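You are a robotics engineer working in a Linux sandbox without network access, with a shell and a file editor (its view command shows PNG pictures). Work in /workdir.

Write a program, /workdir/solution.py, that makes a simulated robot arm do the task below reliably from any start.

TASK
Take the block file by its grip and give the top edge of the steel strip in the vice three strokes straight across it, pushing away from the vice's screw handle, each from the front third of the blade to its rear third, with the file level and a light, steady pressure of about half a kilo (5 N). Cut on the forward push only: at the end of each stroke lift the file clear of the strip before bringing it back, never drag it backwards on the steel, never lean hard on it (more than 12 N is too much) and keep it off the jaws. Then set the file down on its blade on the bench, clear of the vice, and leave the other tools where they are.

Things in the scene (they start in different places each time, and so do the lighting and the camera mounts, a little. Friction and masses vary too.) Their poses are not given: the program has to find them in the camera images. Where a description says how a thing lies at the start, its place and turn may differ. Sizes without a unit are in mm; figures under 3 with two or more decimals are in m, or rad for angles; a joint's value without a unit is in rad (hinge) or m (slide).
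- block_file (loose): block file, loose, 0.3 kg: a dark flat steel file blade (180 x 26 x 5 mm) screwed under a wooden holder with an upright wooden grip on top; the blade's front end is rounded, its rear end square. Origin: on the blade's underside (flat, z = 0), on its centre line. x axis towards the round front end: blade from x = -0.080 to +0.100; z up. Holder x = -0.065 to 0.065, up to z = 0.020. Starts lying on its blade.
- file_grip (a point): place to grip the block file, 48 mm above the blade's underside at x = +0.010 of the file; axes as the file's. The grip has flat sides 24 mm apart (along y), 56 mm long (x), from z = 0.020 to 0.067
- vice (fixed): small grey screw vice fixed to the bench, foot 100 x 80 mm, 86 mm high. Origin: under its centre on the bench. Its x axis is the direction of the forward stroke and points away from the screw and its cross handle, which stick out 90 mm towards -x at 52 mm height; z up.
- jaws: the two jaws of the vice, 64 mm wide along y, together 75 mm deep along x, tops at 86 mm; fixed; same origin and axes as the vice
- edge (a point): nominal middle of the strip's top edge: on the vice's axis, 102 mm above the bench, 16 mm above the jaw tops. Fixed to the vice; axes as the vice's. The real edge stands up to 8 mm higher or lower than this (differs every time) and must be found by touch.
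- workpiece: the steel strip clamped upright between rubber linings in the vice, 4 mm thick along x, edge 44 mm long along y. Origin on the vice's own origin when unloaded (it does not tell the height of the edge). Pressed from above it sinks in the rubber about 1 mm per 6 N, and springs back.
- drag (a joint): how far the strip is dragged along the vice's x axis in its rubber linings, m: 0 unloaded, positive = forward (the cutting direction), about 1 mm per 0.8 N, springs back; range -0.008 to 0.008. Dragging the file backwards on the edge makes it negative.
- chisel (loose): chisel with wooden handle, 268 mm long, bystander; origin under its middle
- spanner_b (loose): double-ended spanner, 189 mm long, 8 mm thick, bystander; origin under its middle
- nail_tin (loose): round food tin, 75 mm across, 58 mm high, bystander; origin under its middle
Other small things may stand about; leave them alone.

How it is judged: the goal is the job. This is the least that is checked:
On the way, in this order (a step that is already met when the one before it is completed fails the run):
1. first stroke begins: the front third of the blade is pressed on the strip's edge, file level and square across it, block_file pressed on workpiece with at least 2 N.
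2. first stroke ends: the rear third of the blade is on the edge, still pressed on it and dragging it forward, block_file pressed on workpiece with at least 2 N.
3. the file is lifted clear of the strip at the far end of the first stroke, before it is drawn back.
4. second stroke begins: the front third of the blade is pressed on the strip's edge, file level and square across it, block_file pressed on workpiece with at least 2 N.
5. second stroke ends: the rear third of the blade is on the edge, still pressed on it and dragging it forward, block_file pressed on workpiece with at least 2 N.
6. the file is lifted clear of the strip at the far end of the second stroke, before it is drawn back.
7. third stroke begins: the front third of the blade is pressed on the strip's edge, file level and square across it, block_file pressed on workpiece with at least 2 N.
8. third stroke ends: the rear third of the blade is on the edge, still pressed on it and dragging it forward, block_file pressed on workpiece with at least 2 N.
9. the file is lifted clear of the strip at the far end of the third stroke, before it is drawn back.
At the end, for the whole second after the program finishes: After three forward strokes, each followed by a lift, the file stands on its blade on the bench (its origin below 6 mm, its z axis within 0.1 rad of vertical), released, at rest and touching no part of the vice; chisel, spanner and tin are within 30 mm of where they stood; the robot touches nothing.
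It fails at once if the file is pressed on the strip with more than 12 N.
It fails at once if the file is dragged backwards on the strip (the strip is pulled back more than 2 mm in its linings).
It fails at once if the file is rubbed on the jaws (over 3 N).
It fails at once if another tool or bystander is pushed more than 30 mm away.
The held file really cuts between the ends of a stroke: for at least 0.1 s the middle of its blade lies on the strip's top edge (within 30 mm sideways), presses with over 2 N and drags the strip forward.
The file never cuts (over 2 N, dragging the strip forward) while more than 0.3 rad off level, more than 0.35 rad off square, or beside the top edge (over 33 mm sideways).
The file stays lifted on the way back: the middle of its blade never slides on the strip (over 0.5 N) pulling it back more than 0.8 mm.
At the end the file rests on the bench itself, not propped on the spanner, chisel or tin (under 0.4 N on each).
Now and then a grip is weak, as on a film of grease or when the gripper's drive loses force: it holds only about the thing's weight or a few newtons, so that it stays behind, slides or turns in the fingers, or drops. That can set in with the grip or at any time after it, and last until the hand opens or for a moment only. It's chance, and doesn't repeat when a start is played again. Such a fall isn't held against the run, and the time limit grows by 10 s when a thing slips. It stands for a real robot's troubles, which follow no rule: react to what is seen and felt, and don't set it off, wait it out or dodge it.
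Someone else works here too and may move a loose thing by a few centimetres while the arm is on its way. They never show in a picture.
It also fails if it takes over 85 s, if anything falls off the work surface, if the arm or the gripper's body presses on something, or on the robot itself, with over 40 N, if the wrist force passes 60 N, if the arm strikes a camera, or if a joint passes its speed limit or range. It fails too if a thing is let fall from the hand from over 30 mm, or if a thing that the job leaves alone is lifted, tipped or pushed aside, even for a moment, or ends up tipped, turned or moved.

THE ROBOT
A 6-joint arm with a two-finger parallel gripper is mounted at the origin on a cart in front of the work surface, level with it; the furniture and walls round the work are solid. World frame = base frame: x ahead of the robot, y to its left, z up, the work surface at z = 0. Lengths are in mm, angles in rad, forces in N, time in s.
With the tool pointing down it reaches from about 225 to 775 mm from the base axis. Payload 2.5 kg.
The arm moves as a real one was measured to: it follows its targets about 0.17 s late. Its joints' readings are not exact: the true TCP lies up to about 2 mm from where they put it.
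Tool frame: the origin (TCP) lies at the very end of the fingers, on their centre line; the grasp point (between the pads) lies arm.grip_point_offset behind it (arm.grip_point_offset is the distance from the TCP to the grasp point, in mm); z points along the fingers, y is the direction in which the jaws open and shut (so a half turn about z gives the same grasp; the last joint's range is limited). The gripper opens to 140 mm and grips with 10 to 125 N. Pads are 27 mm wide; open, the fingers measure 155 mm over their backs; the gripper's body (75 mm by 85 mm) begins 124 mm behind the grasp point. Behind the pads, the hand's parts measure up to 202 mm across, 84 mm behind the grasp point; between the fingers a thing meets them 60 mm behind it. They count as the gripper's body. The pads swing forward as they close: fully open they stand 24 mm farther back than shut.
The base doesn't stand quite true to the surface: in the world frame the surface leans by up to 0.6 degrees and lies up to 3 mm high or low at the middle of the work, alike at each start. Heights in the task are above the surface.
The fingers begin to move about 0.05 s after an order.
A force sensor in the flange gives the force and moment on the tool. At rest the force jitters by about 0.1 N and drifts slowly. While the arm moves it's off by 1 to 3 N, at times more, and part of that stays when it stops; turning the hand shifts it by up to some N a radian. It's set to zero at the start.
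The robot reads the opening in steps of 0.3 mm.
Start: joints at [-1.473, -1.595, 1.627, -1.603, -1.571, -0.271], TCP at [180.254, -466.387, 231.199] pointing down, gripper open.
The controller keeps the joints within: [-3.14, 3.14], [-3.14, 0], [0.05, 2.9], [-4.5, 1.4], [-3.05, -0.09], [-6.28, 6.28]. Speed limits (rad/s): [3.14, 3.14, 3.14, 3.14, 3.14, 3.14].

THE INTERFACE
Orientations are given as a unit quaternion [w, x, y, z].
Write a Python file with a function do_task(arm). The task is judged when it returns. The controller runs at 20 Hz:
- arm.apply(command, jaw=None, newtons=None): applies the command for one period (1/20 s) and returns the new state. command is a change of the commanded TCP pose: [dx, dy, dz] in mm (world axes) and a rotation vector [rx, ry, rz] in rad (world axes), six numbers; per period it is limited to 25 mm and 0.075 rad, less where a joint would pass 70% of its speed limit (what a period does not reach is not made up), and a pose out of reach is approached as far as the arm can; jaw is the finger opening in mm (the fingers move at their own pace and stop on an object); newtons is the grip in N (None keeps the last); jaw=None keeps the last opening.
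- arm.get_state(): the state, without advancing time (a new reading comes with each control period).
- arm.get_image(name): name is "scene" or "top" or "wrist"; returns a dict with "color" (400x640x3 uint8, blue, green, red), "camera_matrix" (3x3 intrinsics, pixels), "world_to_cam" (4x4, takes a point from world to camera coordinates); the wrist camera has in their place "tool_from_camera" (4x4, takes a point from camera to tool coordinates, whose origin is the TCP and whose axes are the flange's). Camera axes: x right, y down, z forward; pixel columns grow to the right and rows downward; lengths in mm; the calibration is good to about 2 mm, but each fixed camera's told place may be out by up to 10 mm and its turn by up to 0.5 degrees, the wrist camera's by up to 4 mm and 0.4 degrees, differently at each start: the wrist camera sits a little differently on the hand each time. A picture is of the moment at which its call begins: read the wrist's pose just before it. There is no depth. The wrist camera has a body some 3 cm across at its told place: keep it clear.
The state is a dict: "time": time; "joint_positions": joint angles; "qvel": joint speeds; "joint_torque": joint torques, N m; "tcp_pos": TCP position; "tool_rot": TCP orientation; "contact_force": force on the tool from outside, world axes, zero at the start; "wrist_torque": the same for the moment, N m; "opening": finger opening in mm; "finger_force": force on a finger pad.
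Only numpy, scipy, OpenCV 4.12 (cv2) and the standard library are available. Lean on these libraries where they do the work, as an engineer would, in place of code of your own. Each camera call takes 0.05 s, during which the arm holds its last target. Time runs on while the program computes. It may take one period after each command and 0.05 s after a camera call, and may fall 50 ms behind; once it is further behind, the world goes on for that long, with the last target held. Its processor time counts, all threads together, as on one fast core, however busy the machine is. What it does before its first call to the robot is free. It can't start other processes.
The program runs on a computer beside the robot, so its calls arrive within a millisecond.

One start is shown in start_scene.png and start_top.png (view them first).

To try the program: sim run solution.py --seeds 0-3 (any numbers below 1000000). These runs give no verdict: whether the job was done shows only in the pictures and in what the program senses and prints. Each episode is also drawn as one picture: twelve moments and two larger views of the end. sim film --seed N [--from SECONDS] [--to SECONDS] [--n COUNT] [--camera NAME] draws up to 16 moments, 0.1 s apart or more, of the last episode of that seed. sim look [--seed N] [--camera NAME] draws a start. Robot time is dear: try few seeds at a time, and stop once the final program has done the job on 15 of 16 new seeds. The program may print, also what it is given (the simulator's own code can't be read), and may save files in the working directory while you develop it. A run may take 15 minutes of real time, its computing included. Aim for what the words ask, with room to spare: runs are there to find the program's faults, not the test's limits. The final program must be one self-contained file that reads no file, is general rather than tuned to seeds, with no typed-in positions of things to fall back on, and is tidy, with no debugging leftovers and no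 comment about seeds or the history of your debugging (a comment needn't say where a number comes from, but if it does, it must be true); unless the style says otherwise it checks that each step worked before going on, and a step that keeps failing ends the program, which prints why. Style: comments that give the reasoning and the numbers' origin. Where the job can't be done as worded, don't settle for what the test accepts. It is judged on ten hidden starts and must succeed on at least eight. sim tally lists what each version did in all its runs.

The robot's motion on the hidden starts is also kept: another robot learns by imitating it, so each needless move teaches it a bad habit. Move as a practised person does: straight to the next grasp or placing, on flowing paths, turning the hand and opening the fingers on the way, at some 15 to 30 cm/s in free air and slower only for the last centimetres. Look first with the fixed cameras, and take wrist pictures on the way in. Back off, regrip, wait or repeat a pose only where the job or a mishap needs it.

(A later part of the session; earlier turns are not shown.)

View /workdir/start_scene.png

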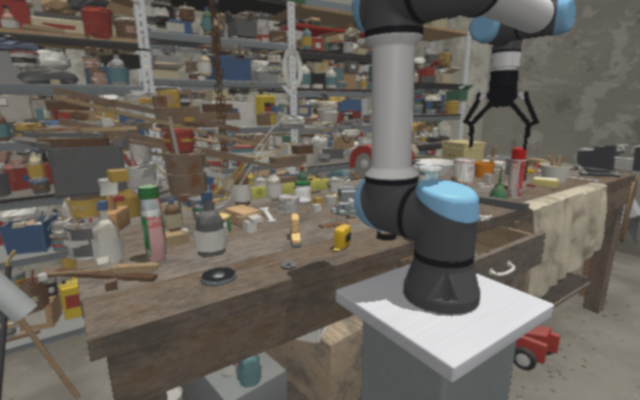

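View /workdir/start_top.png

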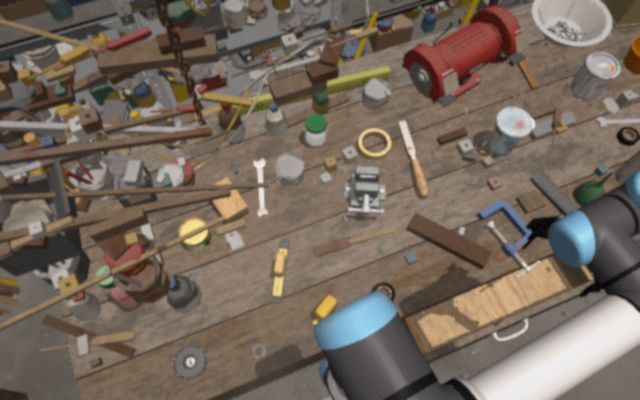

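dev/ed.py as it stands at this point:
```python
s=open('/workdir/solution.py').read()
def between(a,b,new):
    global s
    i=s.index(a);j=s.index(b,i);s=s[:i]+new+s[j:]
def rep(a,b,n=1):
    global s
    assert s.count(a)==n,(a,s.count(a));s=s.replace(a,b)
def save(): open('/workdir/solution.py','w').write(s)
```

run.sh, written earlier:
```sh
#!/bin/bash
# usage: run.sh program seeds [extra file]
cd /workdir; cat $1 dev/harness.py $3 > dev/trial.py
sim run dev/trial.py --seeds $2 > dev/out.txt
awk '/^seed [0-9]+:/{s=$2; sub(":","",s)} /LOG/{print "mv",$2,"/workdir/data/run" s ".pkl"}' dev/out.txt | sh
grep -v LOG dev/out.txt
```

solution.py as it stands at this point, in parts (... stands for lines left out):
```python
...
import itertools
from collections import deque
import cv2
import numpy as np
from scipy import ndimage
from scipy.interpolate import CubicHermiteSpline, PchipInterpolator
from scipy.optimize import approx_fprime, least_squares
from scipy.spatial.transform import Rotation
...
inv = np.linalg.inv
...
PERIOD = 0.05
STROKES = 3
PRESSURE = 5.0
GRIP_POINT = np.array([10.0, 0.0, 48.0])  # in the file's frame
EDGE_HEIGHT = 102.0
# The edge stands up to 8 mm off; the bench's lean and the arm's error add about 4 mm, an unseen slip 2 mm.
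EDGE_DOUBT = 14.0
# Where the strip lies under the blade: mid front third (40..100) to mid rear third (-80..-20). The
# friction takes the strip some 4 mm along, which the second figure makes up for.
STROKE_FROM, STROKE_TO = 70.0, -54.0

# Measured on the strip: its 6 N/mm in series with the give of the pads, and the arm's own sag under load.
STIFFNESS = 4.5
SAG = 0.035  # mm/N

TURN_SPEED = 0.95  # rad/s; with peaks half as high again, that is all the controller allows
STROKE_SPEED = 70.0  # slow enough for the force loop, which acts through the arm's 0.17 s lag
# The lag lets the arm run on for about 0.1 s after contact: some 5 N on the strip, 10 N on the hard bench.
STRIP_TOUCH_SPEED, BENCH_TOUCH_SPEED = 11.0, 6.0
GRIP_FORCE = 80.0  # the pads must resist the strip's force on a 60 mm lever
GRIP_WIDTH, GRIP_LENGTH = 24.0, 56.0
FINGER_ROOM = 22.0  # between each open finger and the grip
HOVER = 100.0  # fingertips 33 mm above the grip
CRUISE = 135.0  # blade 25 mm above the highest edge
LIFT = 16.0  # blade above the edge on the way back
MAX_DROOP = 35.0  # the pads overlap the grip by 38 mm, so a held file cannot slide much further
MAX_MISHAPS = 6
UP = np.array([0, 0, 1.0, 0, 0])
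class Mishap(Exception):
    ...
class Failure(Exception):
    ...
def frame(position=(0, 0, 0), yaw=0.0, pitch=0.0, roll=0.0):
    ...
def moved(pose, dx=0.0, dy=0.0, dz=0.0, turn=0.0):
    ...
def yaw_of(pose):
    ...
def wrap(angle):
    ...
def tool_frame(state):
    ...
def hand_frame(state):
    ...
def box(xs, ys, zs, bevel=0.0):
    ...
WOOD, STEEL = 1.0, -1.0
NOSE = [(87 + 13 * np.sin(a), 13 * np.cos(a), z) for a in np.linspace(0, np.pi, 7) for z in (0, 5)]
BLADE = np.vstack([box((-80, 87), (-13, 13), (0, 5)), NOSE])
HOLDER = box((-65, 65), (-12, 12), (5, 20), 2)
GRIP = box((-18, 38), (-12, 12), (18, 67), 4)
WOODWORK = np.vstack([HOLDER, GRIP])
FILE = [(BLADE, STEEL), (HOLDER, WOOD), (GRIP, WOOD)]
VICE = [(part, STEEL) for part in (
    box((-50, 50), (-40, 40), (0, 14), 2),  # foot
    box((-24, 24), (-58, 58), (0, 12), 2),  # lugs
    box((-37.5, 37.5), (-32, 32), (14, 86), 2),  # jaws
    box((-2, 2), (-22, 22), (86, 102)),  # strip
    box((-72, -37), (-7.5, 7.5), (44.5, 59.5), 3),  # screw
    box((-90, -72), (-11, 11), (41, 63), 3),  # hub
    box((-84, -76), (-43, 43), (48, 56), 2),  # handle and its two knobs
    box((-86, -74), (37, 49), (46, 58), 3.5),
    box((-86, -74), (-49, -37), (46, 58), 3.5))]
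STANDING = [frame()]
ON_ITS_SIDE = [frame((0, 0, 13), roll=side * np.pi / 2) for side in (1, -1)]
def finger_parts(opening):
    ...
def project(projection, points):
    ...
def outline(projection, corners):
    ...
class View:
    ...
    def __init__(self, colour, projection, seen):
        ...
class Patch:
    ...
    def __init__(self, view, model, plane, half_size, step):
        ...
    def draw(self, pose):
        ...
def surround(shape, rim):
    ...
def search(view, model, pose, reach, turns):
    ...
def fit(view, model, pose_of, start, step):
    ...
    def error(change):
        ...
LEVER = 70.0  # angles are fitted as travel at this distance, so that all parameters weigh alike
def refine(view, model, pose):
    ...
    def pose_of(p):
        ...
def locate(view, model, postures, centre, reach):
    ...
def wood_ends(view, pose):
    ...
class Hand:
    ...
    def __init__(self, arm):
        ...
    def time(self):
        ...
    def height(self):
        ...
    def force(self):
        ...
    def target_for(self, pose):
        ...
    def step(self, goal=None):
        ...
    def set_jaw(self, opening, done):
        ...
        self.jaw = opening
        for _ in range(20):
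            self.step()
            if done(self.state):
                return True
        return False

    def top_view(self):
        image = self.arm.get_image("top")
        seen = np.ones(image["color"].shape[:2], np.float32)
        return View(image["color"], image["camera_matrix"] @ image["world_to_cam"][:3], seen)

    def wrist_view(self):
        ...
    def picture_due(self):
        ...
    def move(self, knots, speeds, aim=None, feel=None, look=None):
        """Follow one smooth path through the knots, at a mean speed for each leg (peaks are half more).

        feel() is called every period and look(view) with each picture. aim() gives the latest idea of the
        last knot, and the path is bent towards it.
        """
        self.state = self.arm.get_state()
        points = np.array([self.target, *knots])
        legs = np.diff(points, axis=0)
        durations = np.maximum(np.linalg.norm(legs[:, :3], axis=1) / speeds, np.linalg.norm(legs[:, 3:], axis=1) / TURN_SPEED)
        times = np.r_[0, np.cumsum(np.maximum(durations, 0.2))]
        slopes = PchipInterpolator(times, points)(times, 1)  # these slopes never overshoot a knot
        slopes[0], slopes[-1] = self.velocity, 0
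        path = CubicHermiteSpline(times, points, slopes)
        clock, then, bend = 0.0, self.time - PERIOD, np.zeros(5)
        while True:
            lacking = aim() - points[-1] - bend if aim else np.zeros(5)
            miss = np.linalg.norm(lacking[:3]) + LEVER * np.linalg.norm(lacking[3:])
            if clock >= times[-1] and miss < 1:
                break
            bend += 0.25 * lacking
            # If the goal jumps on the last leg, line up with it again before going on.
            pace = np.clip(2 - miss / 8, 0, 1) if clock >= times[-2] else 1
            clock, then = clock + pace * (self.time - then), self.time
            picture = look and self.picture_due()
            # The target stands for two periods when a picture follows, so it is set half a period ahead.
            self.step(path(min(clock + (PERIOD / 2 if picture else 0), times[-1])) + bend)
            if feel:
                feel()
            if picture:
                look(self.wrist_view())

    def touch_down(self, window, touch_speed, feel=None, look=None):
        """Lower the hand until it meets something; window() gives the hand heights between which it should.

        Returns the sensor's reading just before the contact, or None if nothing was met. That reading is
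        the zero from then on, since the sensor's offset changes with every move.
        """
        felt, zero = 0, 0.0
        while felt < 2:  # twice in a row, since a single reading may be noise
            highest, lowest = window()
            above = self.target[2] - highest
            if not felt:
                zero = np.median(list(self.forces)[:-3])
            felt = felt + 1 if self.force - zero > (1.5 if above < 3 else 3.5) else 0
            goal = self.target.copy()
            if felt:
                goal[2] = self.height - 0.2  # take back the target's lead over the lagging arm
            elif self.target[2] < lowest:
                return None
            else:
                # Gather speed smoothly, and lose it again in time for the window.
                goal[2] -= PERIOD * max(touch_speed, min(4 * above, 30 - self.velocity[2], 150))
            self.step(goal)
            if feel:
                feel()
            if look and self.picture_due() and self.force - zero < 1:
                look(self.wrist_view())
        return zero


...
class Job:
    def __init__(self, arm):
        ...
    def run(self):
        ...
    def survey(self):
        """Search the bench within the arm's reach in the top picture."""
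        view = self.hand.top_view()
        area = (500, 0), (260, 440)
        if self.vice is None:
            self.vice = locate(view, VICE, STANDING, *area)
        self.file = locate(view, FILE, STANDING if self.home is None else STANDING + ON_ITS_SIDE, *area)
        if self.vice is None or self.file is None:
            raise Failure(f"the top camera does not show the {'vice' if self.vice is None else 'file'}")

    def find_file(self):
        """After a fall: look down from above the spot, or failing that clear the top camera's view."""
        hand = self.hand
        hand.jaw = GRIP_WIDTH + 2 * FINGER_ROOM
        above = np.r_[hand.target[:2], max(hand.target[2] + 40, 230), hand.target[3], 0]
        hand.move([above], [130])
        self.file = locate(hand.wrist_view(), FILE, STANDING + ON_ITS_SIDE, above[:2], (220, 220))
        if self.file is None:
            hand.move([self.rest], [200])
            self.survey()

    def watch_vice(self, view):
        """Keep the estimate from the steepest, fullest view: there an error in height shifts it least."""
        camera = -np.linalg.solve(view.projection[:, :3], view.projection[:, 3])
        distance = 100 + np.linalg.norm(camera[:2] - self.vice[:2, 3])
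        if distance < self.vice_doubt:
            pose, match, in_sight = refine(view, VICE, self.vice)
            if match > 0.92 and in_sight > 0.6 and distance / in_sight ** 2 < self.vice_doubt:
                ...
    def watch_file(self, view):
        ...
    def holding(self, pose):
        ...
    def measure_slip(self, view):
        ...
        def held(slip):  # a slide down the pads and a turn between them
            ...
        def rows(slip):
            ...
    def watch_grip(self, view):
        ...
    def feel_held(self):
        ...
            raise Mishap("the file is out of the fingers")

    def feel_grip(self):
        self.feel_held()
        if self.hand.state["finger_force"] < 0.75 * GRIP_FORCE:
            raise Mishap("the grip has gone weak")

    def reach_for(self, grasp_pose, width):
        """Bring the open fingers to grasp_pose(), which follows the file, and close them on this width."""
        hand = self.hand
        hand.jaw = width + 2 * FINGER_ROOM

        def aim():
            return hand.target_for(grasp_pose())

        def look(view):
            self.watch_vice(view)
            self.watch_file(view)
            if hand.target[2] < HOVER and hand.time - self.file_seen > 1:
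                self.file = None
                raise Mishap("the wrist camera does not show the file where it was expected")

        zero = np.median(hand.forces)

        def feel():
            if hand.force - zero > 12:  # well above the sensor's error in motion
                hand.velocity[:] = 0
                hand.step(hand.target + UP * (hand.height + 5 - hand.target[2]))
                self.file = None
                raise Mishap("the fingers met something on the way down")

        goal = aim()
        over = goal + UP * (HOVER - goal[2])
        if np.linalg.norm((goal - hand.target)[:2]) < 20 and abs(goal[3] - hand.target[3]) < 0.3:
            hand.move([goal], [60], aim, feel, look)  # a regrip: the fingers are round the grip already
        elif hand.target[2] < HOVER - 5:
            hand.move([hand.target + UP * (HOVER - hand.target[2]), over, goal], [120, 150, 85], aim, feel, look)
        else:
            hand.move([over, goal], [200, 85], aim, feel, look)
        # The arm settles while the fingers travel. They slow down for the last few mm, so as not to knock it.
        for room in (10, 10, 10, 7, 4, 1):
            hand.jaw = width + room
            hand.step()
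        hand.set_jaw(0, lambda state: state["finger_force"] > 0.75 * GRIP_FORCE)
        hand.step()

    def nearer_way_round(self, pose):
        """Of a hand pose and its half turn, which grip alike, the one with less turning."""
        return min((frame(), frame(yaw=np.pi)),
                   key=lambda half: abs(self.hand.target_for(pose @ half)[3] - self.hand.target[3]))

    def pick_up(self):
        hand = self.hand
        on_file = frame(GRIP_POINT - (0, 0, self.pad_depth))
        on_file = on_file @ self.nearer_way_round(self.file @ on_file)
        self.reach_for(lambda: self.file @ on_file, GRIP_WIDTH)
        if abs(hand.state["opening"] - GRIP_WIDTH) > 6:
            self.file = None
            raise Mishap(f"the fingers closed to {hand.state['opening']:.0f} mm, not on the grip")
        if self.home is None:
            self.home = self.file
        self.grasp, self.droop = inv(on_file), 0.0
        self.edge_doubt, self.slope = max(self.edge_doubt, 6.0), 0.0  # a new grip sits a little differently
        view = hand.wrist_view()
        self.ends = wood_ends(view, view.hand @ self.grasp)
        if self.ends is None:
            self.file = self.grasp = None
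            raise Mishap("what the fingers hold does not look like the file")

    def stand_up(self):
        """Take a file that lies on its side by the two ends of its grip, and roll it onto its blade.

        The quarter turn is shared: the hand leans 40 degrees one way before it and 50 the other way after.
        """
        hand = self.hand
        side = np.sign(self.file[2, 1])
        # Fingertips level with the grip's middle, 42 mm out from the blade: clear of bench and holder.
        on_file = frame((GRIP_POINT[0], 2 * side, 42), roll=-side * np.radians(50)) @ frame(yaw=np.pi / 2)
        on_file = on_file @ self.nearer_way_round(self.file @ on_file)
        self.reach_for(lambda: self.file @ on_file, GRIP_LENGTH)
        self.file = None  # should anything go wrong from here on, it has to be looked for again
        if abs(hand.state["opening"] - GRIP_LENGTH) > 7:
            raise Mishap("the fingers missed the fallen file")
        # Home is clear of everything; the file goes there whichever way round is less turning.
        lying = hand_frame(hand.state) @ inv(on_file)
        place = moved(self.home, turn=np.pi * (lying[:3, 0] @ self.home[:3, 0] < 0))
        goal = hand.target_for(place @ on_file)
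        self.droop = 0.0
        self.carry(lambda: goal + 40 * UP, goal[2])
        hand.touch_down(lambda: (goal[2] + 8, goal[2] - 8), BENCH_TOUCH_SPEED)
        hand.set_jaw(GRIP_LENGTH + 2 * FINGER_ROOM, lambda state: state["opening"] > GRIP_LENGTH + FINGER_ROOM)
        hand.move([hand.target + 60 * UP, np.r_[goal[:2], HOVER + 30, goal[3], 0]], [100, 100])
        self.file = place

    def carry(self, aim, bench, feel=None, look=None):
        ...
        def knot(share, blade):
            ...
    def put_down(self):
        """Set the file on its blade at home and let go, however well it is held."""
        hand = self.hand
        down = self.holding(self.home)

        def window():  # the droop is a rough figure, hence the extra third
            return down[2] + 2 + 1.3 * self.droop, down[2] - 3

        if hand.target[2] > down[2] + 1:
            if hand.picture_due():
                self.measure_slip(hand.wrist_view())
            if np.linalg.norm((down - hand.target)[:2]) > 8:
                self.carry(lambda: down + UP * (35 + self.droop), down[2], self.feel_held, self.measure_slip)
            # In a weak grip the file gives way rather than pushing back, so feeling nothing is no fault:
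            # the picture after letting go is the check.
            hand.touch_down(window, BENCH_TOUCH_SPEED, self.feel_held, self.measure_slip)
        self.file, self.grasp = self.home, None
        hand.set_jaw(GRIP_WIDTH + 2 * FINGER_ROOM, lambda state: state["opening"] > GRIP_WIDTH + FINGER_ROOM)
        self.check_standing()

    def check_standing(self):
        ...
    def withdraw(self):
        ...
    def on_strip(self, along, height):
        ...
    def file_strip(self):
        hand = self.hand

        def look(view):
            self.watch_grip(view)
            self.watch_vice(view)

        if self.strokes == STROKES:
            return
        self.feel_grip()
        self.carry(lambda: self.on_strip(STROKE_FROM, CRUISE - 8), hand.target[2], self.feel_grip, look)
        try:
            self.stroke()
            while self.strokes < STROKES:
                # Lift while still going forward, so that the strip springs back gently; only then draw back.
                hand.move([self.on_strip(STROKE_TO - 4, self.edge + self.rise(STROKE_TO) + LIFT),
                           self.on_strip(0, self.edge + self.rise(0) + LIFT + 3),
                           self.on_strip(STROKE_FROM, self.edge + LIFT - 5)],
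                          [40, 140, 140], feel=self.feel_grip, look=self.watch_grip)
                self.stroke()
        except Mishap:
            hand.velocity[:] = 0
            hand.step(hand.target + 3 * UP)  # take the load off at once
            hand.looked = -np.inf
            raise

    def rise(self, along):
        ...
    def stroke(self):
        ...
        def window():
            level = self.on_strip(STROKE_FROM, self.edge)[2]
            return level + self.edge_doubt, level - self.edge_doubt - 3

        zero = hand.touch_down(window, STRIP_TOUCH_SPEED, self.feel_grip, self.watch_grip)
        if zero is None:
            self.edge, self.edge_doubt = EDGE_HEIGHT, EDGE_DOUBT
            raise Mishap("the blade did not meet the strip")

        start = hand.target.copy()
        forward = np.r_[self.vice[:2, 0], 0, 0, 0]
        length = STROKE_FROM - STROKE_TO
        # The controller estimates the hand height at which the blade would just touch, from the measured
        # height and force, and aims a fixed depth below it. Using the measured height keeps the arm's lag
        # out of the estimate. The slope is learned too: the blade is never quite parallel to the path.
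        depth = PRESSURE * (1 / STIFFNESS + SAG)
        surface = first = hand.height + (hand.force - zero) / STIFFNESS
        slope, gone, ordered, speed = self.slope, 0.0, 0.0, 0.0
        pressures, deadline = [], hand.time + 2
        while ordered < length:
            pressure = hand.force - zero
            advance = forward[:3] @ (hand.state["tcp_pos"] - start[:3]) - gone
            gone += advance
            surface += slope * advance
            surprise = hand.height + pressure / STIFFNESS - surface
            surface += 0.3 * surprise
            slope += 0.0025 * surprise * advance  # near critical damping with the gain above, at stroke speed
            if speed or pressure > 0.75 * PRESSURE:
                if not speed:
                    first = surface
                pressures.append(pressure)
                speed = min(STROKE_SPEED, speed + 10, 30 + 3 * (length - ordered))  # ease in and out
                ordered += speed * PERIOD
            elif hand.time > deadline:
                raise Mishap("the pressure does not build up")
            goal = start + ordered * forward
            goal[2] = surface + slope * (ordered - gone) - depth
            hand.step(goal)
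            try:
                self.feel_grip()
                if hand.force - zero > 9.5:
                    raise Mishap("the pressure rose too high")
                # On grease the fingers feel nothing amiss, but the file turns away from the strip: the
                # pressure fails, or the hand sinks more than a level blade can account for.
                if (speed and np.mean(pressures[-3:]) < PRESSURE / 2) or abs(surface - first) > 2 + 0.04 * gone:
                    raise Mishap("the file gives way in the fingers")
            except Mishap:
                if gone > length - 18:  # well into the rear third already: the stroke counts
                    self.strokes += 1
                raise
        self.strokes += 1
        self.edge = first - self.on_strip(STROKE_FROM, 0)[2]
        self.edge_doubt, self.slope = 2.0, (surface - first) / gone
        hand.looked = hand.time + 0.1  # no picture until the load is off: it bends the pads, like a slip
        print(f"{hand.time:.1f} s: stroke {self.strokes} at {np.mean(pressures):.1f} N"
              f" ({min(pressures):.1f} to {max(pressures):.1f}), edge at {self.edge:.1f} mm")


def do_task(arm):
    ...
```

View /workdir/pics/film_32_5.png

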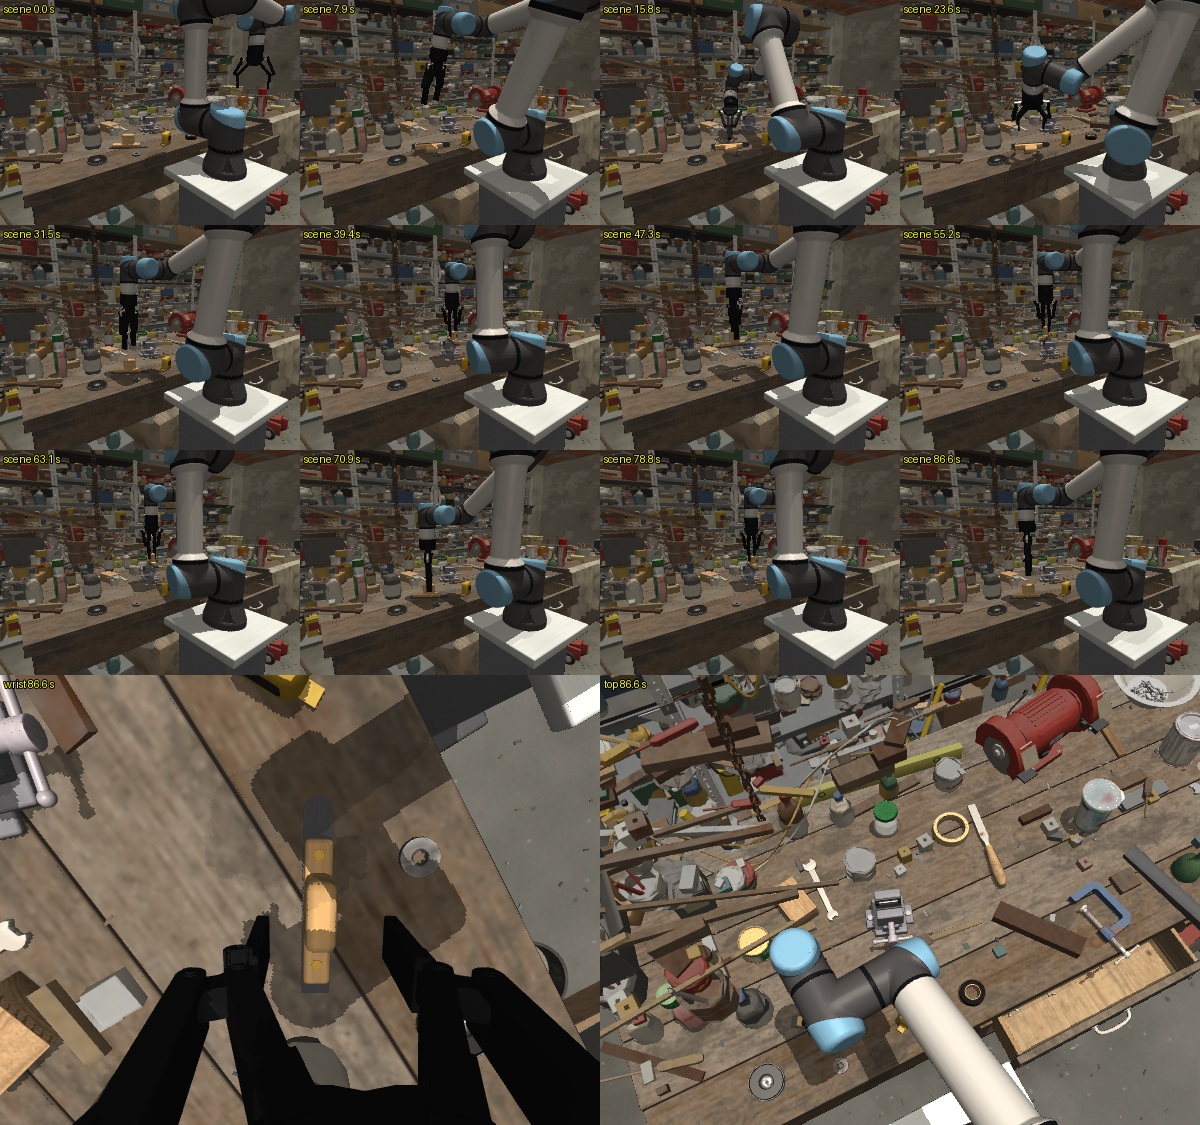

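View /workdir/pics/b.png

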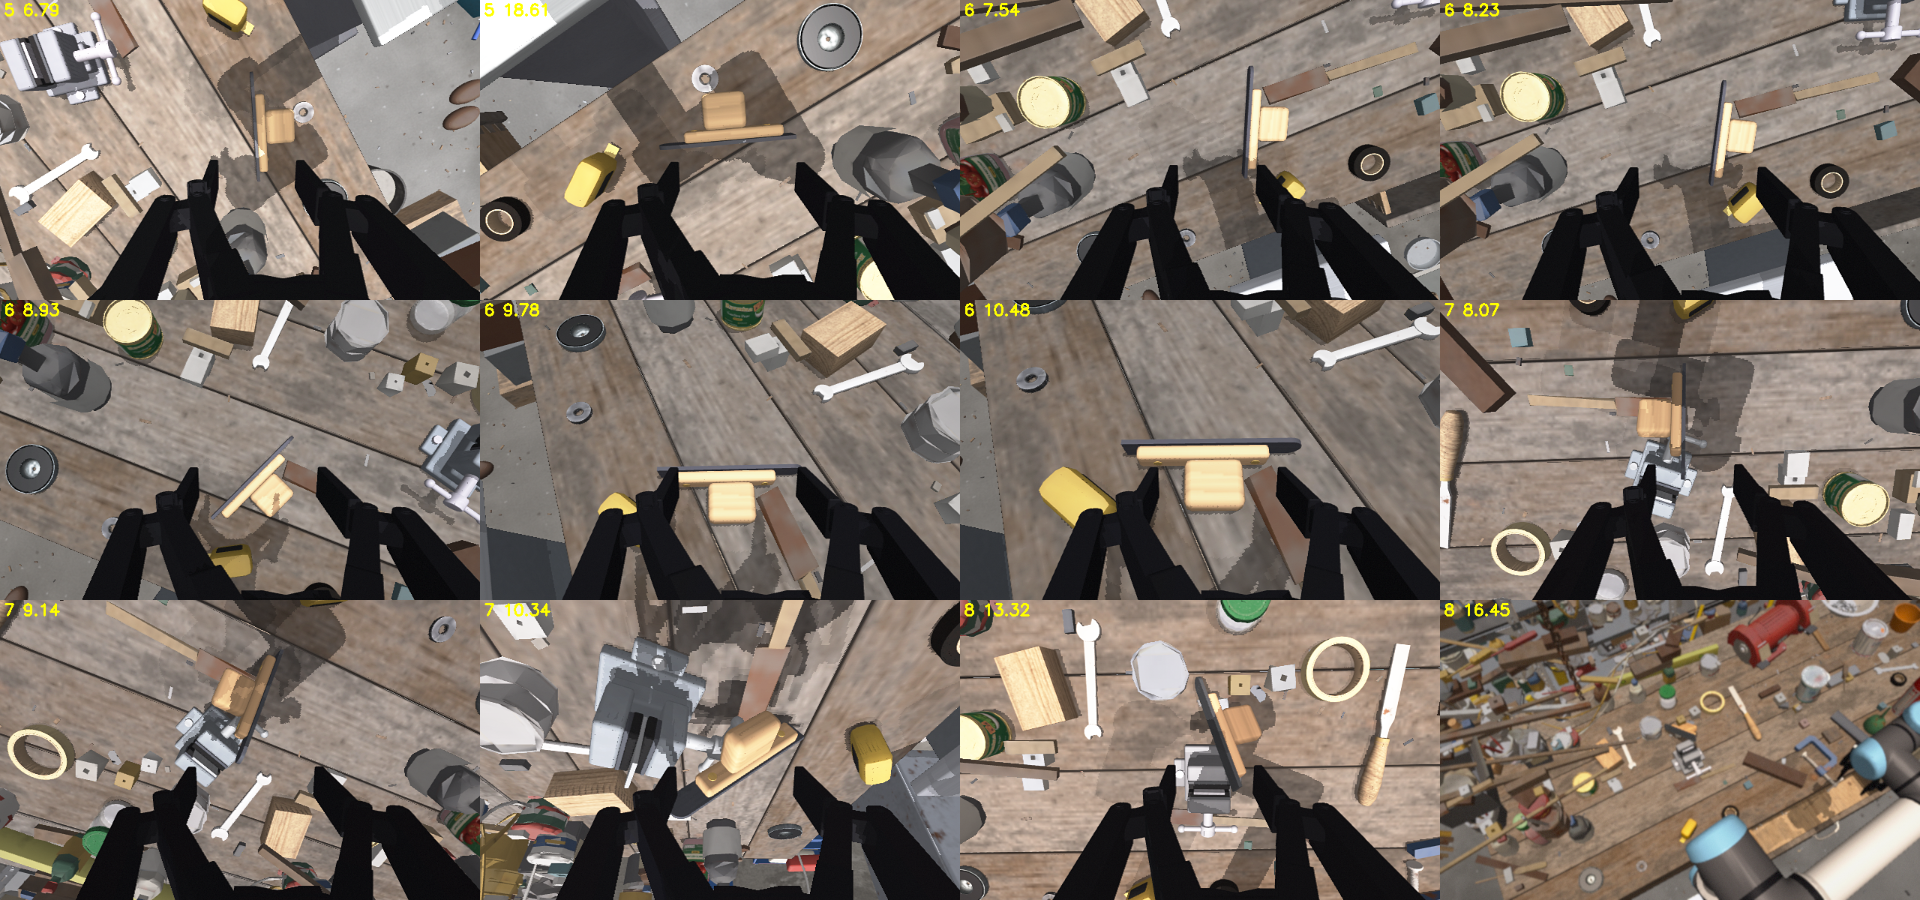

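```bash
cd /workdir; python3 - <<'E'
import pickle,numpy as np
np.set_printoptions(precision=2,suppress=True,linewidth=220)
for sd,t0,t1,k in((5,6.5,28,10),(6,7.5,12,3),(7,8,12,4)):
  log,pics=pickle.load(open(f'/workdir/data/run{sd}.pkl','rb'));print(sd)
  for s,c,j in [l for l in log if t0<l[0]['time']<t1][::k]+[log[-1]]: print('%.2f'%s['time'],s['tcp_pos'].round(),(c-s['tcp_pos']).round(1),s['joint_positions'],np.abs(s['qvel']).max().round(2),s['contact_force'].round(1),round(s['opening']))
E
```

```text
5
6.54 [400. 169. 172.] [ 0.9 -1.9 32.7] [ 0.09 -1.74  1.91 -1.74 -1.57  2.23] 0.51 [ 3.9 -0.7 -1.5] 68
7.36 [401. 164. 233.] [-2.6  0.5 -0.5] [ 0.06 -1.77  1.78 -1.59 -1.56  2.2 ] 0.26 [ 4.  -0.2  0.3] 100
7.96 [383. 170. 206.] [ -5.1   1.9 -10.9] [-0.01 -2.02  2.1  -1.88 -1.45  2.66] 0.96 [ 2.4 -3.3  0.1] 100
8.51 [363. 177. 154.] [ -7.8   3.7 -20.2] [ 0.3  -2.11  2.43 -2.37 -1.78  3.49] 1.99 [ 0.3 -4.1  1.4] 100
9.06 [349. 185.  91.] [ -0.8   0.8 -20.1] [ 0.64 -1.81  2.52 -2.64 -2.17  4.12] 0.43 [-0.7 -2.9  1.3] 100
9.66 [348. 188.  30.] [ -1.    1.2 -11.7] [ 0.65 -1.61  2.6  -2.92 -2.18  4.13] 0.32 [-0.5 -3.4  1.2] 100
10.21 [345. 191.  16.] [-0.5  0.4 -1. ] [ 0.67 -1.56  2.61 -2.98 -2.18  4.14] 0.01 [-0.2 -3.2  0.6] 78
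10.71 [345. 191.  20.] [ 0.3  0.2 17. ] [ 0.66 -1.57  2.61 -2.96 -2.18  4.14] 0.41 [-0.6 -2.9 -1.6] 54
11.21 [349. 191. 111.] [ 0.1 -1.3 21.9] [ 0.6  -1.88  2.45 -2.48 -2.1   4.1 ] 0.87 [ 0.1 -3.4  0.8] 0
11.71 [361. 184. 162.] [ 5.9 -2.6 10.7] [ 0.3  -1.92  2.15 -1.99 -1.76  3.9 ] 1.18 [ 2.2 -5.   1.5] 0
12.21 [380. 176. 172.] [ 6.5 -2.6 -8.8] [-0.01 -1.63  1.79 -1.49 -1.44  3.63] 0.86 [ 6.6 -6.8  0.3] 0
12.71 [398. 168. 133.] [  2.5  -1.  -21.1] [-0.15 -1.26  1.56 -1.17 -1.3   3.44] 0.53 [ 7.8 -8.  -4.6] 0
13.21 [402. 166.  74.] [ -0.4   0.2 -12.9] [-0.18 -1.1   1.56 -1.19 -1.27  3.39] 0.17 [ 8.2 -8.2 -6.2] 0
13.71 [402. 166.  54.] [-0.3  0.2 -2.6] [-0.18 -1.08  1.58 -1.24 -1.27  3.39] 0.03 [ 8.1 -8.2 -5.6] 0
14.21 [402. 166.  50.] [-0.3  0.2 -2. ] [-0.18 -1.07  1.59 -1.24 -1.27  3.39] 0.01 [ 8.3 -8.2 -5. ] 0
14.71 [402. 166.  47.] [-0.3  0.2 -2. ] [-0.18 -1.07  1.59 -1.25 -1.27  3.39] 0.01 [ 8.2 -8.3 -5.2] 0
15.21 [402. 166.  44.] [-0.3  0.2 -2. ] [-0.18 -1.07  1.59 -1.26 -1.27  3.39] 0.02 [ 7.7 -8.3 -5.4] 0
15.71 [402. 166.  41.] [-0.3  0.2 -2. ] [-0.18 -1.06  1.6  -1.26 -1.27  3.39] 0.01 [ 8.1 -8.5 -5.6] 0
16.21 [402. 166.  38.] [-0.3  0.2 -2. ] [-0.18 -1.06  1.6  -1.27 -1.27  3.39] 0.01 [ 8.3 -8.6 -5.3] 0
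16.71 [402. 166.  35.] [-0.3  0.2 -1.4] [-0.18 -1.06  1.6  -1.28 -1.27  3.39] 0.01 [ 8.4 -8.  -5.2] 10
17.21 [402. 166.  37.] [-0.2  0.2  9.5] [-0.18 -1.06  1.6  -1.27 -1.27  3.39] 0.1 [ 8.4 -8.2 -6.8] 100
17.71 [403. 166.  89.] [-0.5  0.2 10.9] [-0.18 -1.12  1.54 -1.16 -1.27  3.39] 0.14 [ 8.5 -8.5 -6.4] 100
18.21 [402. 166. 117.] [0.1 0.3 6.8] [-0.09 -1.44  1.74 -1.46 -1.37  3.56] 1.12 [ 6.7 -8.1 -1.9] 100
18.76 [402. 167. 131.] [-0.3  0.1 -0.6] [ 0.08 -1.72  2.   -1.86 -1.57  3.76] 0.21 [ 4.8 -6.4 -0.2] 69
19.31 [402. 167. 128.] [-0.6  0.3 -3.6] [ 0.09 -1.76  2.05 -1.92 -1.58  3.33] 1.38 [ 4.9 -4.4  0.4] 68
19.91 [401. 167. 117.] [-0.6  0.3 -6. ] [ 0.07 -1.73  2.05 -1.91 -1.55  2.6 ] 1.22 [ 5.2 -2.   0.2] 68
20.51 [401. 168.  92.] [-0.4  0.2 -7.5] [ 0.08 -1.68  2.07 -1.95 -1.57  2.21] 0.14 [ 3.9 -0.5 -0.1] 68
21.01 [401. 168. 128.] [-0.6  0.2 31.5] [ 0.08 -1.71  2.   -1.85 -1.57  2.2 ] 0.53 [ 4.  -0.9 -0.2] 68
21.51 [401. 168. 220.] [-0.8  0.1  9.9] [ 0.08 -1.75  1.79 -1.61 -1.57  2.21] 0.26 [ 3.1 -0.8  0.1] 68
22.38 [393. 170. 228.] [ -6.2   1.8 -11.3] [ 0.03 -1.86  1.88 -1.67 -1.5   2.4 ] 0.8 [ 4.5 -1.2  1.5] 100
22.98 [371. 177. 178.] [ -5.5   2.  -13.8] [ 0.12 -2.13  2.31 -2.17 -1.58  3.13] 1.31 [ 1.  -3.3 -0.1] 100
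23.53 [352. 184. 112.] [ -2.    1.8 -15.4] [ 0.6  -1.89  2.49 -2.57 -2.13  4.04] 0.69 [-1.  -2.   0.5] 100
24.08 [350. 188.  57.] [ -1.    0.8 -20.9] [ 0.64 -1.7   2.57 -2.81 -2.17  4.11] 0.54 [-0.9 -3.5  0.9] 100
24.68 [348. 190.  17.] [-1.7  0.4 -2.2] [ 0.65 -1.56  2.62 -2.99 -2.17  4.12] 0.07 [-0.1 -3.   0.6] 100
25.18 [347. 190.  17.] [-0.8  0.3 -2.1] [ 0.66 -1.56  2.62 -3.   -2.17  4.11] 0.0 [-9.4 -3.6 13.4] 51
25.68 [348. 191.  69.] [-0.1 -0.9 35.4] [ 0.63 -1.77  2.54 -2.7  -2.13  4.09] 1.16 [ 0.7 -2.5 -3.3] 51
26.18 [355. 187. 146.] [ 4.5 -2.4 14.5] [ 0.46 -1.95  2.3  -2.22 -1.93  3.99] 1.07 [ 0.4 -3.3 -2.4] 51
26.68 [373. 179. 176.] [ 5.8 -2.1 -1.2] [ 0.09 -1.77  1.91 -1.66 -1.54  3.71] 0.94 [ 4.5 -5.4 -2.8] 51
27.18 [392. 171. 152.] [  4.7  -1.8 -15.6] [-0.11 -1.39  1.62 -1.26 -1.33  3.49] 0.77 [ 7.9 -7.7 -5.6] 51
27.68 [402. 166.  92.] [ -0.1   0.2 -14.8] [-0.18 -1.13  1.54 -1.16 -1.27  3.39] 0.23 [ 9.  -9.1 -9.5] 51
85.18 [401. 168. 103.] [-1.   0.2  8.4] [ 0.08 -1.69  2.05 -1.92 -1.57  2.21] 0.27 [ 3.5 -1.   0.8] 68
6
7.54 [473.  71. 217.] [ 1.  -5.8 13.3] [-0.13 -1.65  1.71 -1.64 -1.57  0.27] 0.31 [-4.2 -0.4  0.3] 68
8.03 [475.  63. 233.] [ 0.3 -5.8  3.7] [-0.15 -1.65  1.68 -1.6  -1.57  0.24] 0.21 [-4.5  0.1 -0.6] 99
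8.18 [475.  57. 235.] [-0.8 -8.4 -0.6] [-0.16 -1.67  1.69 -1.62 -1.57  0.18] 0.56 [-4.4  0.2  0.4] 100
8.38 [474.  46. 233.] [ -2.4 -10.8  -7. ] [-0.19 -1.72  1.76 -1.7  -1.57  0.02] 0.97 [-5.4 -0.3  0.5] 100
8.53 [472.  36. 226.] [ -3.2 -12.  -11. ] [-0.23 -1.79  1.86 -1.79 -1.54 -0.17] 1.48 [-6.  -0.1  0.3] 100
8.73 [468.  23. 212.] [ -2.6 -10.  -11.8] [-0.33 -1.87  1.98 -1.9  -1.45 -0.47] 1.38 [-6.1 -0.9  0.5] 100
8.88 [465.  13. 200.] [ -3.  -11.7 -15.2] [-0.44 -1.92  2.07 -1.95 -1.35 -0.72] 1.93 [-7.1 -1.5 -0.5] 100
9.08 [461.   0. 182.] [ -2.4  -9.5 -14.5] [-0.6  -1.95  2.15 -1.95 -1.2  -1.09] 1.61 [-6.5 -2.4 -0.4] 100
9.23 [458.  -8. 167.] [ -3.1 -11.4 -19.6] [-0.7  -1.93  2.18 -1.9  -1.1  -1.37] 2.03 [-7.2 -4.5 -0.8] 100
9.38 [455. -18. 148.] [ -3.5 -11.6 -24.7] [-0.8  -1.86  2.18 -1.82 -1.02 -1.69] 2.13 [-6.3 -4.4 -2. ] 100
9.58 [451. -29. 122.] [ -1.6  -4.2 -17.3] [-0.87 -1.72  2.15 -1.72 -0.97 -2.02] 1.0 [-6.5 -5.3 -2.3] 100
9.73 [450. -32. 107.] [ -0.6  -1.2 -15.7] [-0.89 -1.67  2.14 -1.71 -0.97 -2.12] 0.34 [-7.3 -5.4 -2.1] 100
9.93 [450. -32.  89.] [ -0.3  -0.7 -18.4] [-0.89 -1.63  2.16 -1.74 -0.97 -2.15] 0.28 [-6.9 -5.1 -1. ] 100
10.08 [450. -32.  73.] [ -0.3  -0.7 -19.4] [-0.89 -1.6   2.18 -1.79 -0.97 -2.15] 0.35 [-6.8 -5.  -0.6] 100
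10.28 [450. -32.  51.] [ -0.1  -0.8 -17.9] [-0.89 -1.57  2.22 -1.86 -0.97 -2.14] 0.33 [-6.8 -5.2 -1.2] 100
10.43 [451. -32.  36.] [ -0.1  -0.9 -14.5] [-0.89 -1.54  2.24 -1.91 -0.97 -2.14] 0.29 [-6.7 -5.2 -2.3] 100
10.63 [451. -32.  22.] [-0.3 -0.8 -6.8] [-0.89 -1.51  2.25 -1.96 -0.97 -2.14] 0.15 [-6.8 -5.5 -1.9] 100
10.78 [451. -31.  18.] [-0.3 -0.9 -2.7] [-0.89 -1.5   2.26 -1.97 -0.97 -2.14] 0.05 [-6.6 -5.2 -2.1] 90
10.93 [453. -33.  19.] [-2.8  0.4 -3.6] [-0.89 -1.5   2.26 -1.98 -0.96 -2.14] 0.01 [ -5.9 -11.3  27.6] 63
11.03 [453. -33.  19.] [-2.9  0.5 -3.8] [-0.89 -1.5   2.26 -1.98 -0.96 -2.14] 0.03 [-13.8 -12.3  40.5] 57
7
8.03 [540. -22. 207.] [-0.2 -0.2 21.8] [-0.29 -1.49  1.59 -1.66 -1.57  2.88] 0.4 [-2.5 -5.6  0.9] 68
8.54 [539. -22. 234.] [-0.7 -1.5  5.3] [-0.29 -1.5   1.53 -1.6  -1.57  2.87] 0.14 [-2.7 -4.6  0.2] 99
8.74 [538. -25. 238.] [-2.1 -3.5 -1.1] [-0.31 -1.53  1.56 -1.63 -1.56  2.78] 0.69 [-1.9 -4.6 -0.4] 100
8.99 [535. -30. 233.] [-2.6 -4.3 -8.9] [-0.36 -1.6   1.66 -1.73 -1.5   2.55] 1.25 [-1.5 -3.5  0.6] 100
9.24 [530. -38. 217.] [-1.5 -3.1 -9.4] [-0.46 -1.67  1.79 -1.82 -1.37  2.17] 1.27 [-1.9 -5.  -0.9] 100
9.44 [528. -41. 203.] [ -1.3  -2.7 -13.6] [-0.55 -1.67  1.84 -1.83 -1.26  1.87] 1.69 [-1.7 -4.7  0.3] 100
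9.69 [526. -45. 182.] [ -2.   -3.7 -16. ] [-0.64 -1.62  1.84 -1.76 -1.14  1.48] 1.52 [-0.9 -3.1  0.7] 100
9.89 [523. -50. 160.] [ -2.8  -4.6 -21.9] [-0.69 -1.51  1.79 -1.64 -1.09  1.15] 1.7 [ 0.2 -3.4  0.3] 100
10.14 [519. -57. 124.] [ -2.1  -2.4 -23. ] [-0.71 -1.32  1.67 -1.47 -1.09  0.78] 1.06 [ 0.4 -3.   0.3] 100
10.34 [517. -59.  98.] [ -0.4  -0.1 -18.8] [-0.71 -1.24  1.64 -1.44 -1.1   0.67] 0.19 [ 0.1 -2.7 -0.7] 100
10.49 [520. -60.  85.] [ -2.6   0.3 -13.2] [-0.7  -1.22  1.65 -1.47 -1.1   0.65] 0.24 [ 19.  -17.2  65.2] 91
```

```bash
cd /workdir; python3 - <<'E'
import sys;sys.path.insert(0,'dev')
from ed import *
rep('''        durations = np.maximum(np.linalg.norm(legs[:, :3], axis=1) / speeds, np.linalg.norm(legs[:, 3:], axis=1) / TURN_SPEED)
''','''        turns = np.abs(legs[:, 3]) + 2 * np.abs(legs[:, 4])  # tilting swings the whole arm, so it counts double
        durations = np.maximum(np.linalg.norm(legs[:, :3], axis=1) / speeds, turns / TURN_SPEED)
''')
rep('''def reach_for(self, grasp_pose, width):
        """Bring the open fingers to grasp_pose(), which follows the file, and close them on this width."""''','''def reach_for(self, grasp_pose, width):
        """Bring the fingers, opened to go round this width, to grasp_pose(), which follows the file."""''')
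between("        # The arm settles while","    def nearer_way_round","\n")
rep('''    def top_view(self):''','''    def close_on(self, width):
        """Grip something this wide; False if the fingers stop anywhere else."""
        # The arm settles while the fingers travel. They slow down for the last few mm, so as not to knock.
        for room in (10, 10, 10, 7, 4, 1):
            self.jaw = width + room
            self.step()
            if room == 7:  # at rest and still unloaded: make good whatever the controller has dropped
                self.target = self.target_for(hand_frame(self.state))
        self.set_jaw(0, lambda state: state["finger_force"] > 0.75 * GRIP_FORCE)
        self.step()
        return abs(self.state["opening"] - width) < 7  # the pads give by 2 to 5 mm

    def let_go(self, width):
        if not self.set_jaw(width + 2 * FINGER_ROOM, lambda state: state["opening"] > width + FINGER_ROOM):
            raise Failure("the fingers do not open")

    def top_view(self):''')
rep('''if abs(hand.state["opening"] - GRIP_WIDTH) > 6:''','if not hand.close_on(GRIP_WIDTH):')
rep('hand.set_jaw(GRIP_WIDTH + 2 * FINGER_ROOM, lambda state: state["opening"] > GRIP_WIDTH + FINGER_ROOM)','hand.let_go(GRIP_WIDTH)')
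between("        # Fingertips level with","        hand.move([hand.target + 60",'''        # The fingertips go 42 mm out from the blade, which keeps the pads clear of the holder.
        on_file = frame((GRIP_POINT[0], 0, 42), roll=-side * np.radians(50)) @ frame(yaw=np.pi / 2)
        on_file = on_file @ self.nearer_way_round(self.file @ on_file)
        self.reach_for(lambda: moved(self.file @ on_file, dz=35), GRIP_LENGTH)
        # Home is clear of everything; the file goes there whichever way round is less turning.
        place = moved(self.home, turn=np.pi * (self.file[:3, 0] @ self.home[:3, 0] < 0))
        self.file = None  # should anything go wrong from here on, it has to be looked for again
        # Small things may lie beside it, so feel for the bottom. Then rise by the 7 mm that the pads come
        # down as they close, and 2 mm more.
        top = hand.target[2]
        hand.touch_down(lambda: (top, top - 55), 2 * BENCH_TOUCH_SPEED)
        hand.velocity[:] = 0
        hand.move([hand.target + 9 * UP], [30])
        if not hand.close_on(GRIP_LENGTH):
            raise Mishap("the fingers missed the fallen file")
        goal = hand.target_for(place @ on_file)
        self.droop = 0.0
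        self.carry(lambda: goal + 35 * UP, goal[2], self.feel_held)
        hand.touch_down(lambda: (goal[2] + 12, goal[2] - 10), BENCH_TOUCH_SPEED, self.feel_held)
        hand.let_go(GRIP_LENGTH)
''')
rep('''            hand.move([self.rest], [200])
            self.survey()
''','''            hand.move([self.rest], [200])
            self.survey()
        # The vice reaches 60 mm from its centre, its handle 90 mm, and the hand needs room along the
        # line of the grip. Propped on the vice, the file is not in any posture that was looked for.
        in_vice = (inv(self.vice) @ self.file)[:2]
        blade = np.linalg.norm(in_vice @ [np.linspace(-80, 100, 7), [0] * 7, [0] * 7, [1] * 7], axis=0)
        grip = np.linalg.norm(in_vice @ [[10, 10], [0, 0], [48, 120], [1, 1]], axis=0)
        if blade.min() < 70 or grip.min() < 115:
            raise Failure("the file has fallen against the vice, where the hand cannot take it safely")
''')
rep("the top camera does not show the {'vice' if self.vice is None else 'file'}\")","the top camera does not show the {'vice' if self.vice is None else 'file'} on the bench\")")
save()
E
for a in "5 0.6" "6 1.4" "7 2.2" "10 0.25" "11 22.0"; do set -- $a; (cat dev/drop.py; echo "DROP=$2") > dev/f.py; dev/run.sh solution.py $1 dev/f.py; done
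```

```text
seed 5: ran (50.59 s, 0.49 s of it while the program computed)
  peaks (forces smoothed over 0.04 s; joint_speed as a share of its limit): {'wrist_N': 17.01, 'joint_speed': 0.51}
  printed:
    5.7 s, after 0 strokes: the grip has gone weak
    6.1 s, after 0 strokes: the file is out of the fingers
    34.9 s: stroke 1 at 6.6 N (4.1 to 7.8), edge at 96.5 mm
    39.4 s: stroke 2 at 6.5 N (4.0 to 7.7), edge at 96.5 mm
    43.9 s: stroke 3 at 6.4 N (3.8 to 7.6), edge at 96.6 mm
    Done: three strokes made, and the file stands on the bench.
seed 5 drawn, picture: /workdir/pics/film_36_5.png
1 run
seed 6: stopped at 19.16 s: the arm or the gripper's body pressed on something with over 40 N (gripper body on bench_pile_c1) (19.16 s, 0.42 s of it while the program computed)
  peaks (forces smoothed over 0.04 s; joint_speed as a share of its limit): {'wrist_N': 47.73, 'joint_speed': 0.45}
  printed:
    6.7 s, after 0 strokes: the grip has gone weak
    7.0 s, after 0 strokes: the file is out of the fingers
seed 6 drawn, picture: /workdir/pics/film_37_6.png
1 run
seed 7: ran (9.65 s, 0.4 s of it while the program computed)
  peaks (forces smoothed over 0.04 s; joint_speed as a share of its limit): {'wrist_N': 9.92, 'joint_speed': 0.37}
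  printed:
    7.3 s, after 0 strokes: the grip has gone weak
    7.5 s, after 0 strokes: the file is out of the fingers
    Stopped: the file has fallen against the vice, where the hand cannot take it safely
seed 7 drawn, picture: /workdir/pics/film_38_7.png
1 run
seed 10: ran (33.58 s, 0.48 s of it while the program computed)
  peaks (forces smoothed over 0.04 s; joint_speed as a share of its limit): {'wrist_N': 12.65, 'joint_speed': 0.5}
  printed:
    5.1 s, after 0 strokes: the grip has gone weak
    5.5 s, after 0 strokes: the file is out of the fingers
    17.6 s: stroke 1 at 5.8 N (3.8 to 6.4), edge at 101.8 mm
    22.1 s: stroke 2 at 5.7 N (4.2 to 6.7), edge at 101.7 mm
    26.7 s: stroke 3 at 5.8 N (3.8 to 7.1), edge at 101.8 mm
    Done: three strokes made, and the file stands on the bench.
seed 10 drawn, picture: /workdir/pics/film_39_10.png
1 run
seed 11: ran (27.28 s, 0.23 s of it while the program computed)
  peaks (forces smoothed over 0.04 s; joint_speed as a share of its limit): {'wrist_N': 11.43, 'joint_speed': 0.3}
  printed:
    11.2 s: stroke 1 at 5.6 N (4.0 to 6.8), edge at 110.6 mm
    15.7 s: stroke 2 at 5.6 N (4.0 to 6.9), edge at 110.4 mm
    20.3 s: stroke 3 at 5.6 N (4.2 to 6.5), edge at 110.4 mm
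    Done: three strokes made, and the file stands on the bench.
seed 11 drawn, picture: /workdir/pics/film_40_11.png
1 run
```

```bash
cd /workdir; python3 - <<'E'
import sys;sys.path.insert(0,'dev')
from ed import *
rep('''            if room == 7:  # at rest and still unloaded: make good whatever the controller has dropped
                self.target = self.target_for(hand_frame(self.state))
''','')
between("# Measured on the strip","TURN_SPEED",'''# Measured: the strip's 6 N/mm in series with the give of the pads and of the arm.
STIFFNESS = 3.8
LEAD = 0.11  # s, measured: how far the target is ahead of the arm at the end of a period

''')
rep('''            if felt:
                goal[2] = self.height - 0.2  # take back the target's lead over the lagging arm
            elif self.target[2] < lowest:
                return None
            else:
''','''            if felt == 1:
                goal[2] -= LEAD * min(self.velocity[2], 0)  # stop where the lagging arm is now
            elif not felt:
                if self.target[2] < lowest:
                    return None
''')
between("        start = hand.target.copy()\n        forward","            try:\n                self.feel_grip()",'''        forward = np.r_[self.vice[:2, 0], 0, 0, 0]
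        length = STROKE_FROM - STROKE_TO
        first = hand.target[2] - (PRESSURE - hand.force + zero) / STIFFNESS  # expected height at full pressure
        slope, gone, speed = self.slope, 0.0, 0.0
        pressures, deadline = [], hand.time + 1.5
        while gone < length:
            pressure = hand.force - zero
            if speed or pressure > 0.8 * PRESSURE:
                pressures.append(pressure)
                speed = min(STROKE_SPEED, speed + 10, 30 + 3 * (length - gone))  # ease in and out
            elif hand.time > deadline:
                raise Mishap("the pressure does not build up")
            # Each period takes back a sixth of the error in depth: the arm answers three periods late, and
            # more would set it swinging. The blade is never quite parallel to the path, so the slope is
            # learned as well, and kept for the next stroke.
            advance, too_deep = speed * PERIOD, (pressure - PRESSURE) / STIFFNESS
            slope += 0.0008 * too_deep * advance
            gone += advance
            hand.step(hand.target + advance * forward + (slope * advance + too_deep / 6) * UP)
            risen = hand.target[2] - first
''')
rep("abs(surface - first) > 2","abs(risen) > 2")
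rep("self.edge = first - self.on_strip(STROKE_FROM, 0)[2]","self.edge = first + PRESSURE / STIFFNESS - self.on_strip(STROKE_FROM, 0)[2]")
rep("(surface - first) / gone","risen / gone")
rep("if gone > length - 18:","if gone > length - 10:")
between("        # Home is clear of everything;","        self.file = None  # should",'''        # It goes to its home, that way round which has the hand leaning towards the open side of the
        # bench, where the arm came from.
        place = moved(self.home, turn=np.pi * (side * self.home[:3, 1] @ (self.rest[:3] - self.home[:3, 3]) < 0))
''')
save()
E
python3 - <<'E'
import numpy as np
for k in (2.8,3.8,5):
  for m in (0,.012,-.012,.03,-.03):
    rng=np.random.default_rng(0);z=zc=-2/k;x=xc=0;q=[(xc,zc)]*14;sl=sp=0;F=[]
    while xc<124:
        f=k*(m*x-z);p=f+rng.normal()*.35
        if sp or p>4: sp=min(70,sp+10,30+3*(124-xc));F.append(f)
        a=sp*.05;e=(p-5)/3.8;sl+=.0008*e*a;xc+=a;zc+=sl*a+e/6
        for i in range(10): q.append((xc,zc));a,b=q.pop(0);x+=(a-x)*.005/.075;z+=(b-z)*.005/.075
    print(k,m,np.round([min(F),np.mean(F),max(F)],1))
E
cat > dev/where.py <<'E'

def do_task(arm):
    J=Job(arm);J.survey();print('AT',J.file[:2,3].round(),round(np.degrees(yaw_of(J.file))),J.vice[:2,3].round(),round(np.degrees(yaw_of(J.vice))))
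E
cat solution.py dev/where.py > dev/w.py; sim run dev/w.py --seeds 13-44 | grep -E '^seed|AT|Fail' | grep -v drawn | paste - - | sed 's/: ran.*AT//'
```

```text
2.8 0 [4.3 5.  5.2]
2.8 0.012 [4.3 5.4 5.8]
2.8 -0.012 [4.2 4.5 4.9]
2.8 0.03 [4.3 6.  6.9]
2.8 -0.03 [3.1 3.9 4.7]
3.8 0 [3.7 5.  5.4]
3.8 0.012 [3.7 5.4 6.2]
3.8 -0.012 [3.7 4.6 4.9]
3.8 0.03 [3.7 5.9 7.5]
3.8 -0.03 [3.2 4.  4.6]
5 0 [4.2 5.  5.4]
5 0.012 [4.2 5.4 6.3]
5 -0.012 [4.2 4.6 5.1]
5 0.03 [4.2 6.  7.6]
5 -0.03 [3.  4.1 4.9]
seed 13 [536. 179.] -133 [617. -40.] -20
seed 14 [464. 112.] -58 [ 615. -303.] 2
seed 15 [537. 148.] -56 [ 593. -183.] -27
seed 16 [502.  22.] 34 [ 584. -125.] -16
seed 17 [474. 172.] -147 [ 583. -229.] -16
seed 18 [456. 119.] 41 [ 561. -149.] -7
seed 19 [473.  72.] -116 [606. -26.] -26
seed 20 [452.  77.] 61 [ 577. -156.] -10
seed 21 [486. 186.] -31 [638. -54.] -26
seed 22 [492.  61.] 121 [ 571. -243.] -7
seed 23 [413.  74.] -32 [ 625. -282.] -24
seed 24 [384. 174.] -49 [ 592. -203.] -11
seed 25 [487.  42.] 6 [ 572. -332.] -16
seed 26 [425. 158.] -109 [ 555. -235.] -5
seed 27 [501. 151.] -23 [ 576. -296.] -17
seed 28 [493. 104.] 86 [ 596. -106.] -27
seed 29 [542.  16.] -17 [ 583. -150.] -19
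seed 30 [472. 154.] -92 [598. -77.] -8
seed 31 [490.  57.] -26 [ 582. -251.] -13
seed 32 [425. 151.] -100 [631. -52.] -18
seed 33 [517. 153.] -114 [ 578. -179.] -19
seed 34 [501.  88.] 105 [ 557. -153.] -6
seed 35 [437.  20.] 77 [ 591. -264.] 4
seed 36 [436. 183.] -170 [ 594. -314.] -15
seed 37 [465. 146.] -68 [ 608. -280.] -4
seed 38 [504.  62.] 0 [ 587. -205.] -7
seed 39 [474. 150.] -21 [ 584. -184.] -18
seed 40 [396. 249.] -19 [ 568. -238.] -27
seed 41 [482. 100.] 8 [ 589. -185.] 0
seed 42 [345. 244.] 86 [ 586. -310.] -5
seed 43 [485. 148.] -148 [ 594. -229.] 1
seed 44 [528.  51.] 7 [ 584. -155.] -10
```

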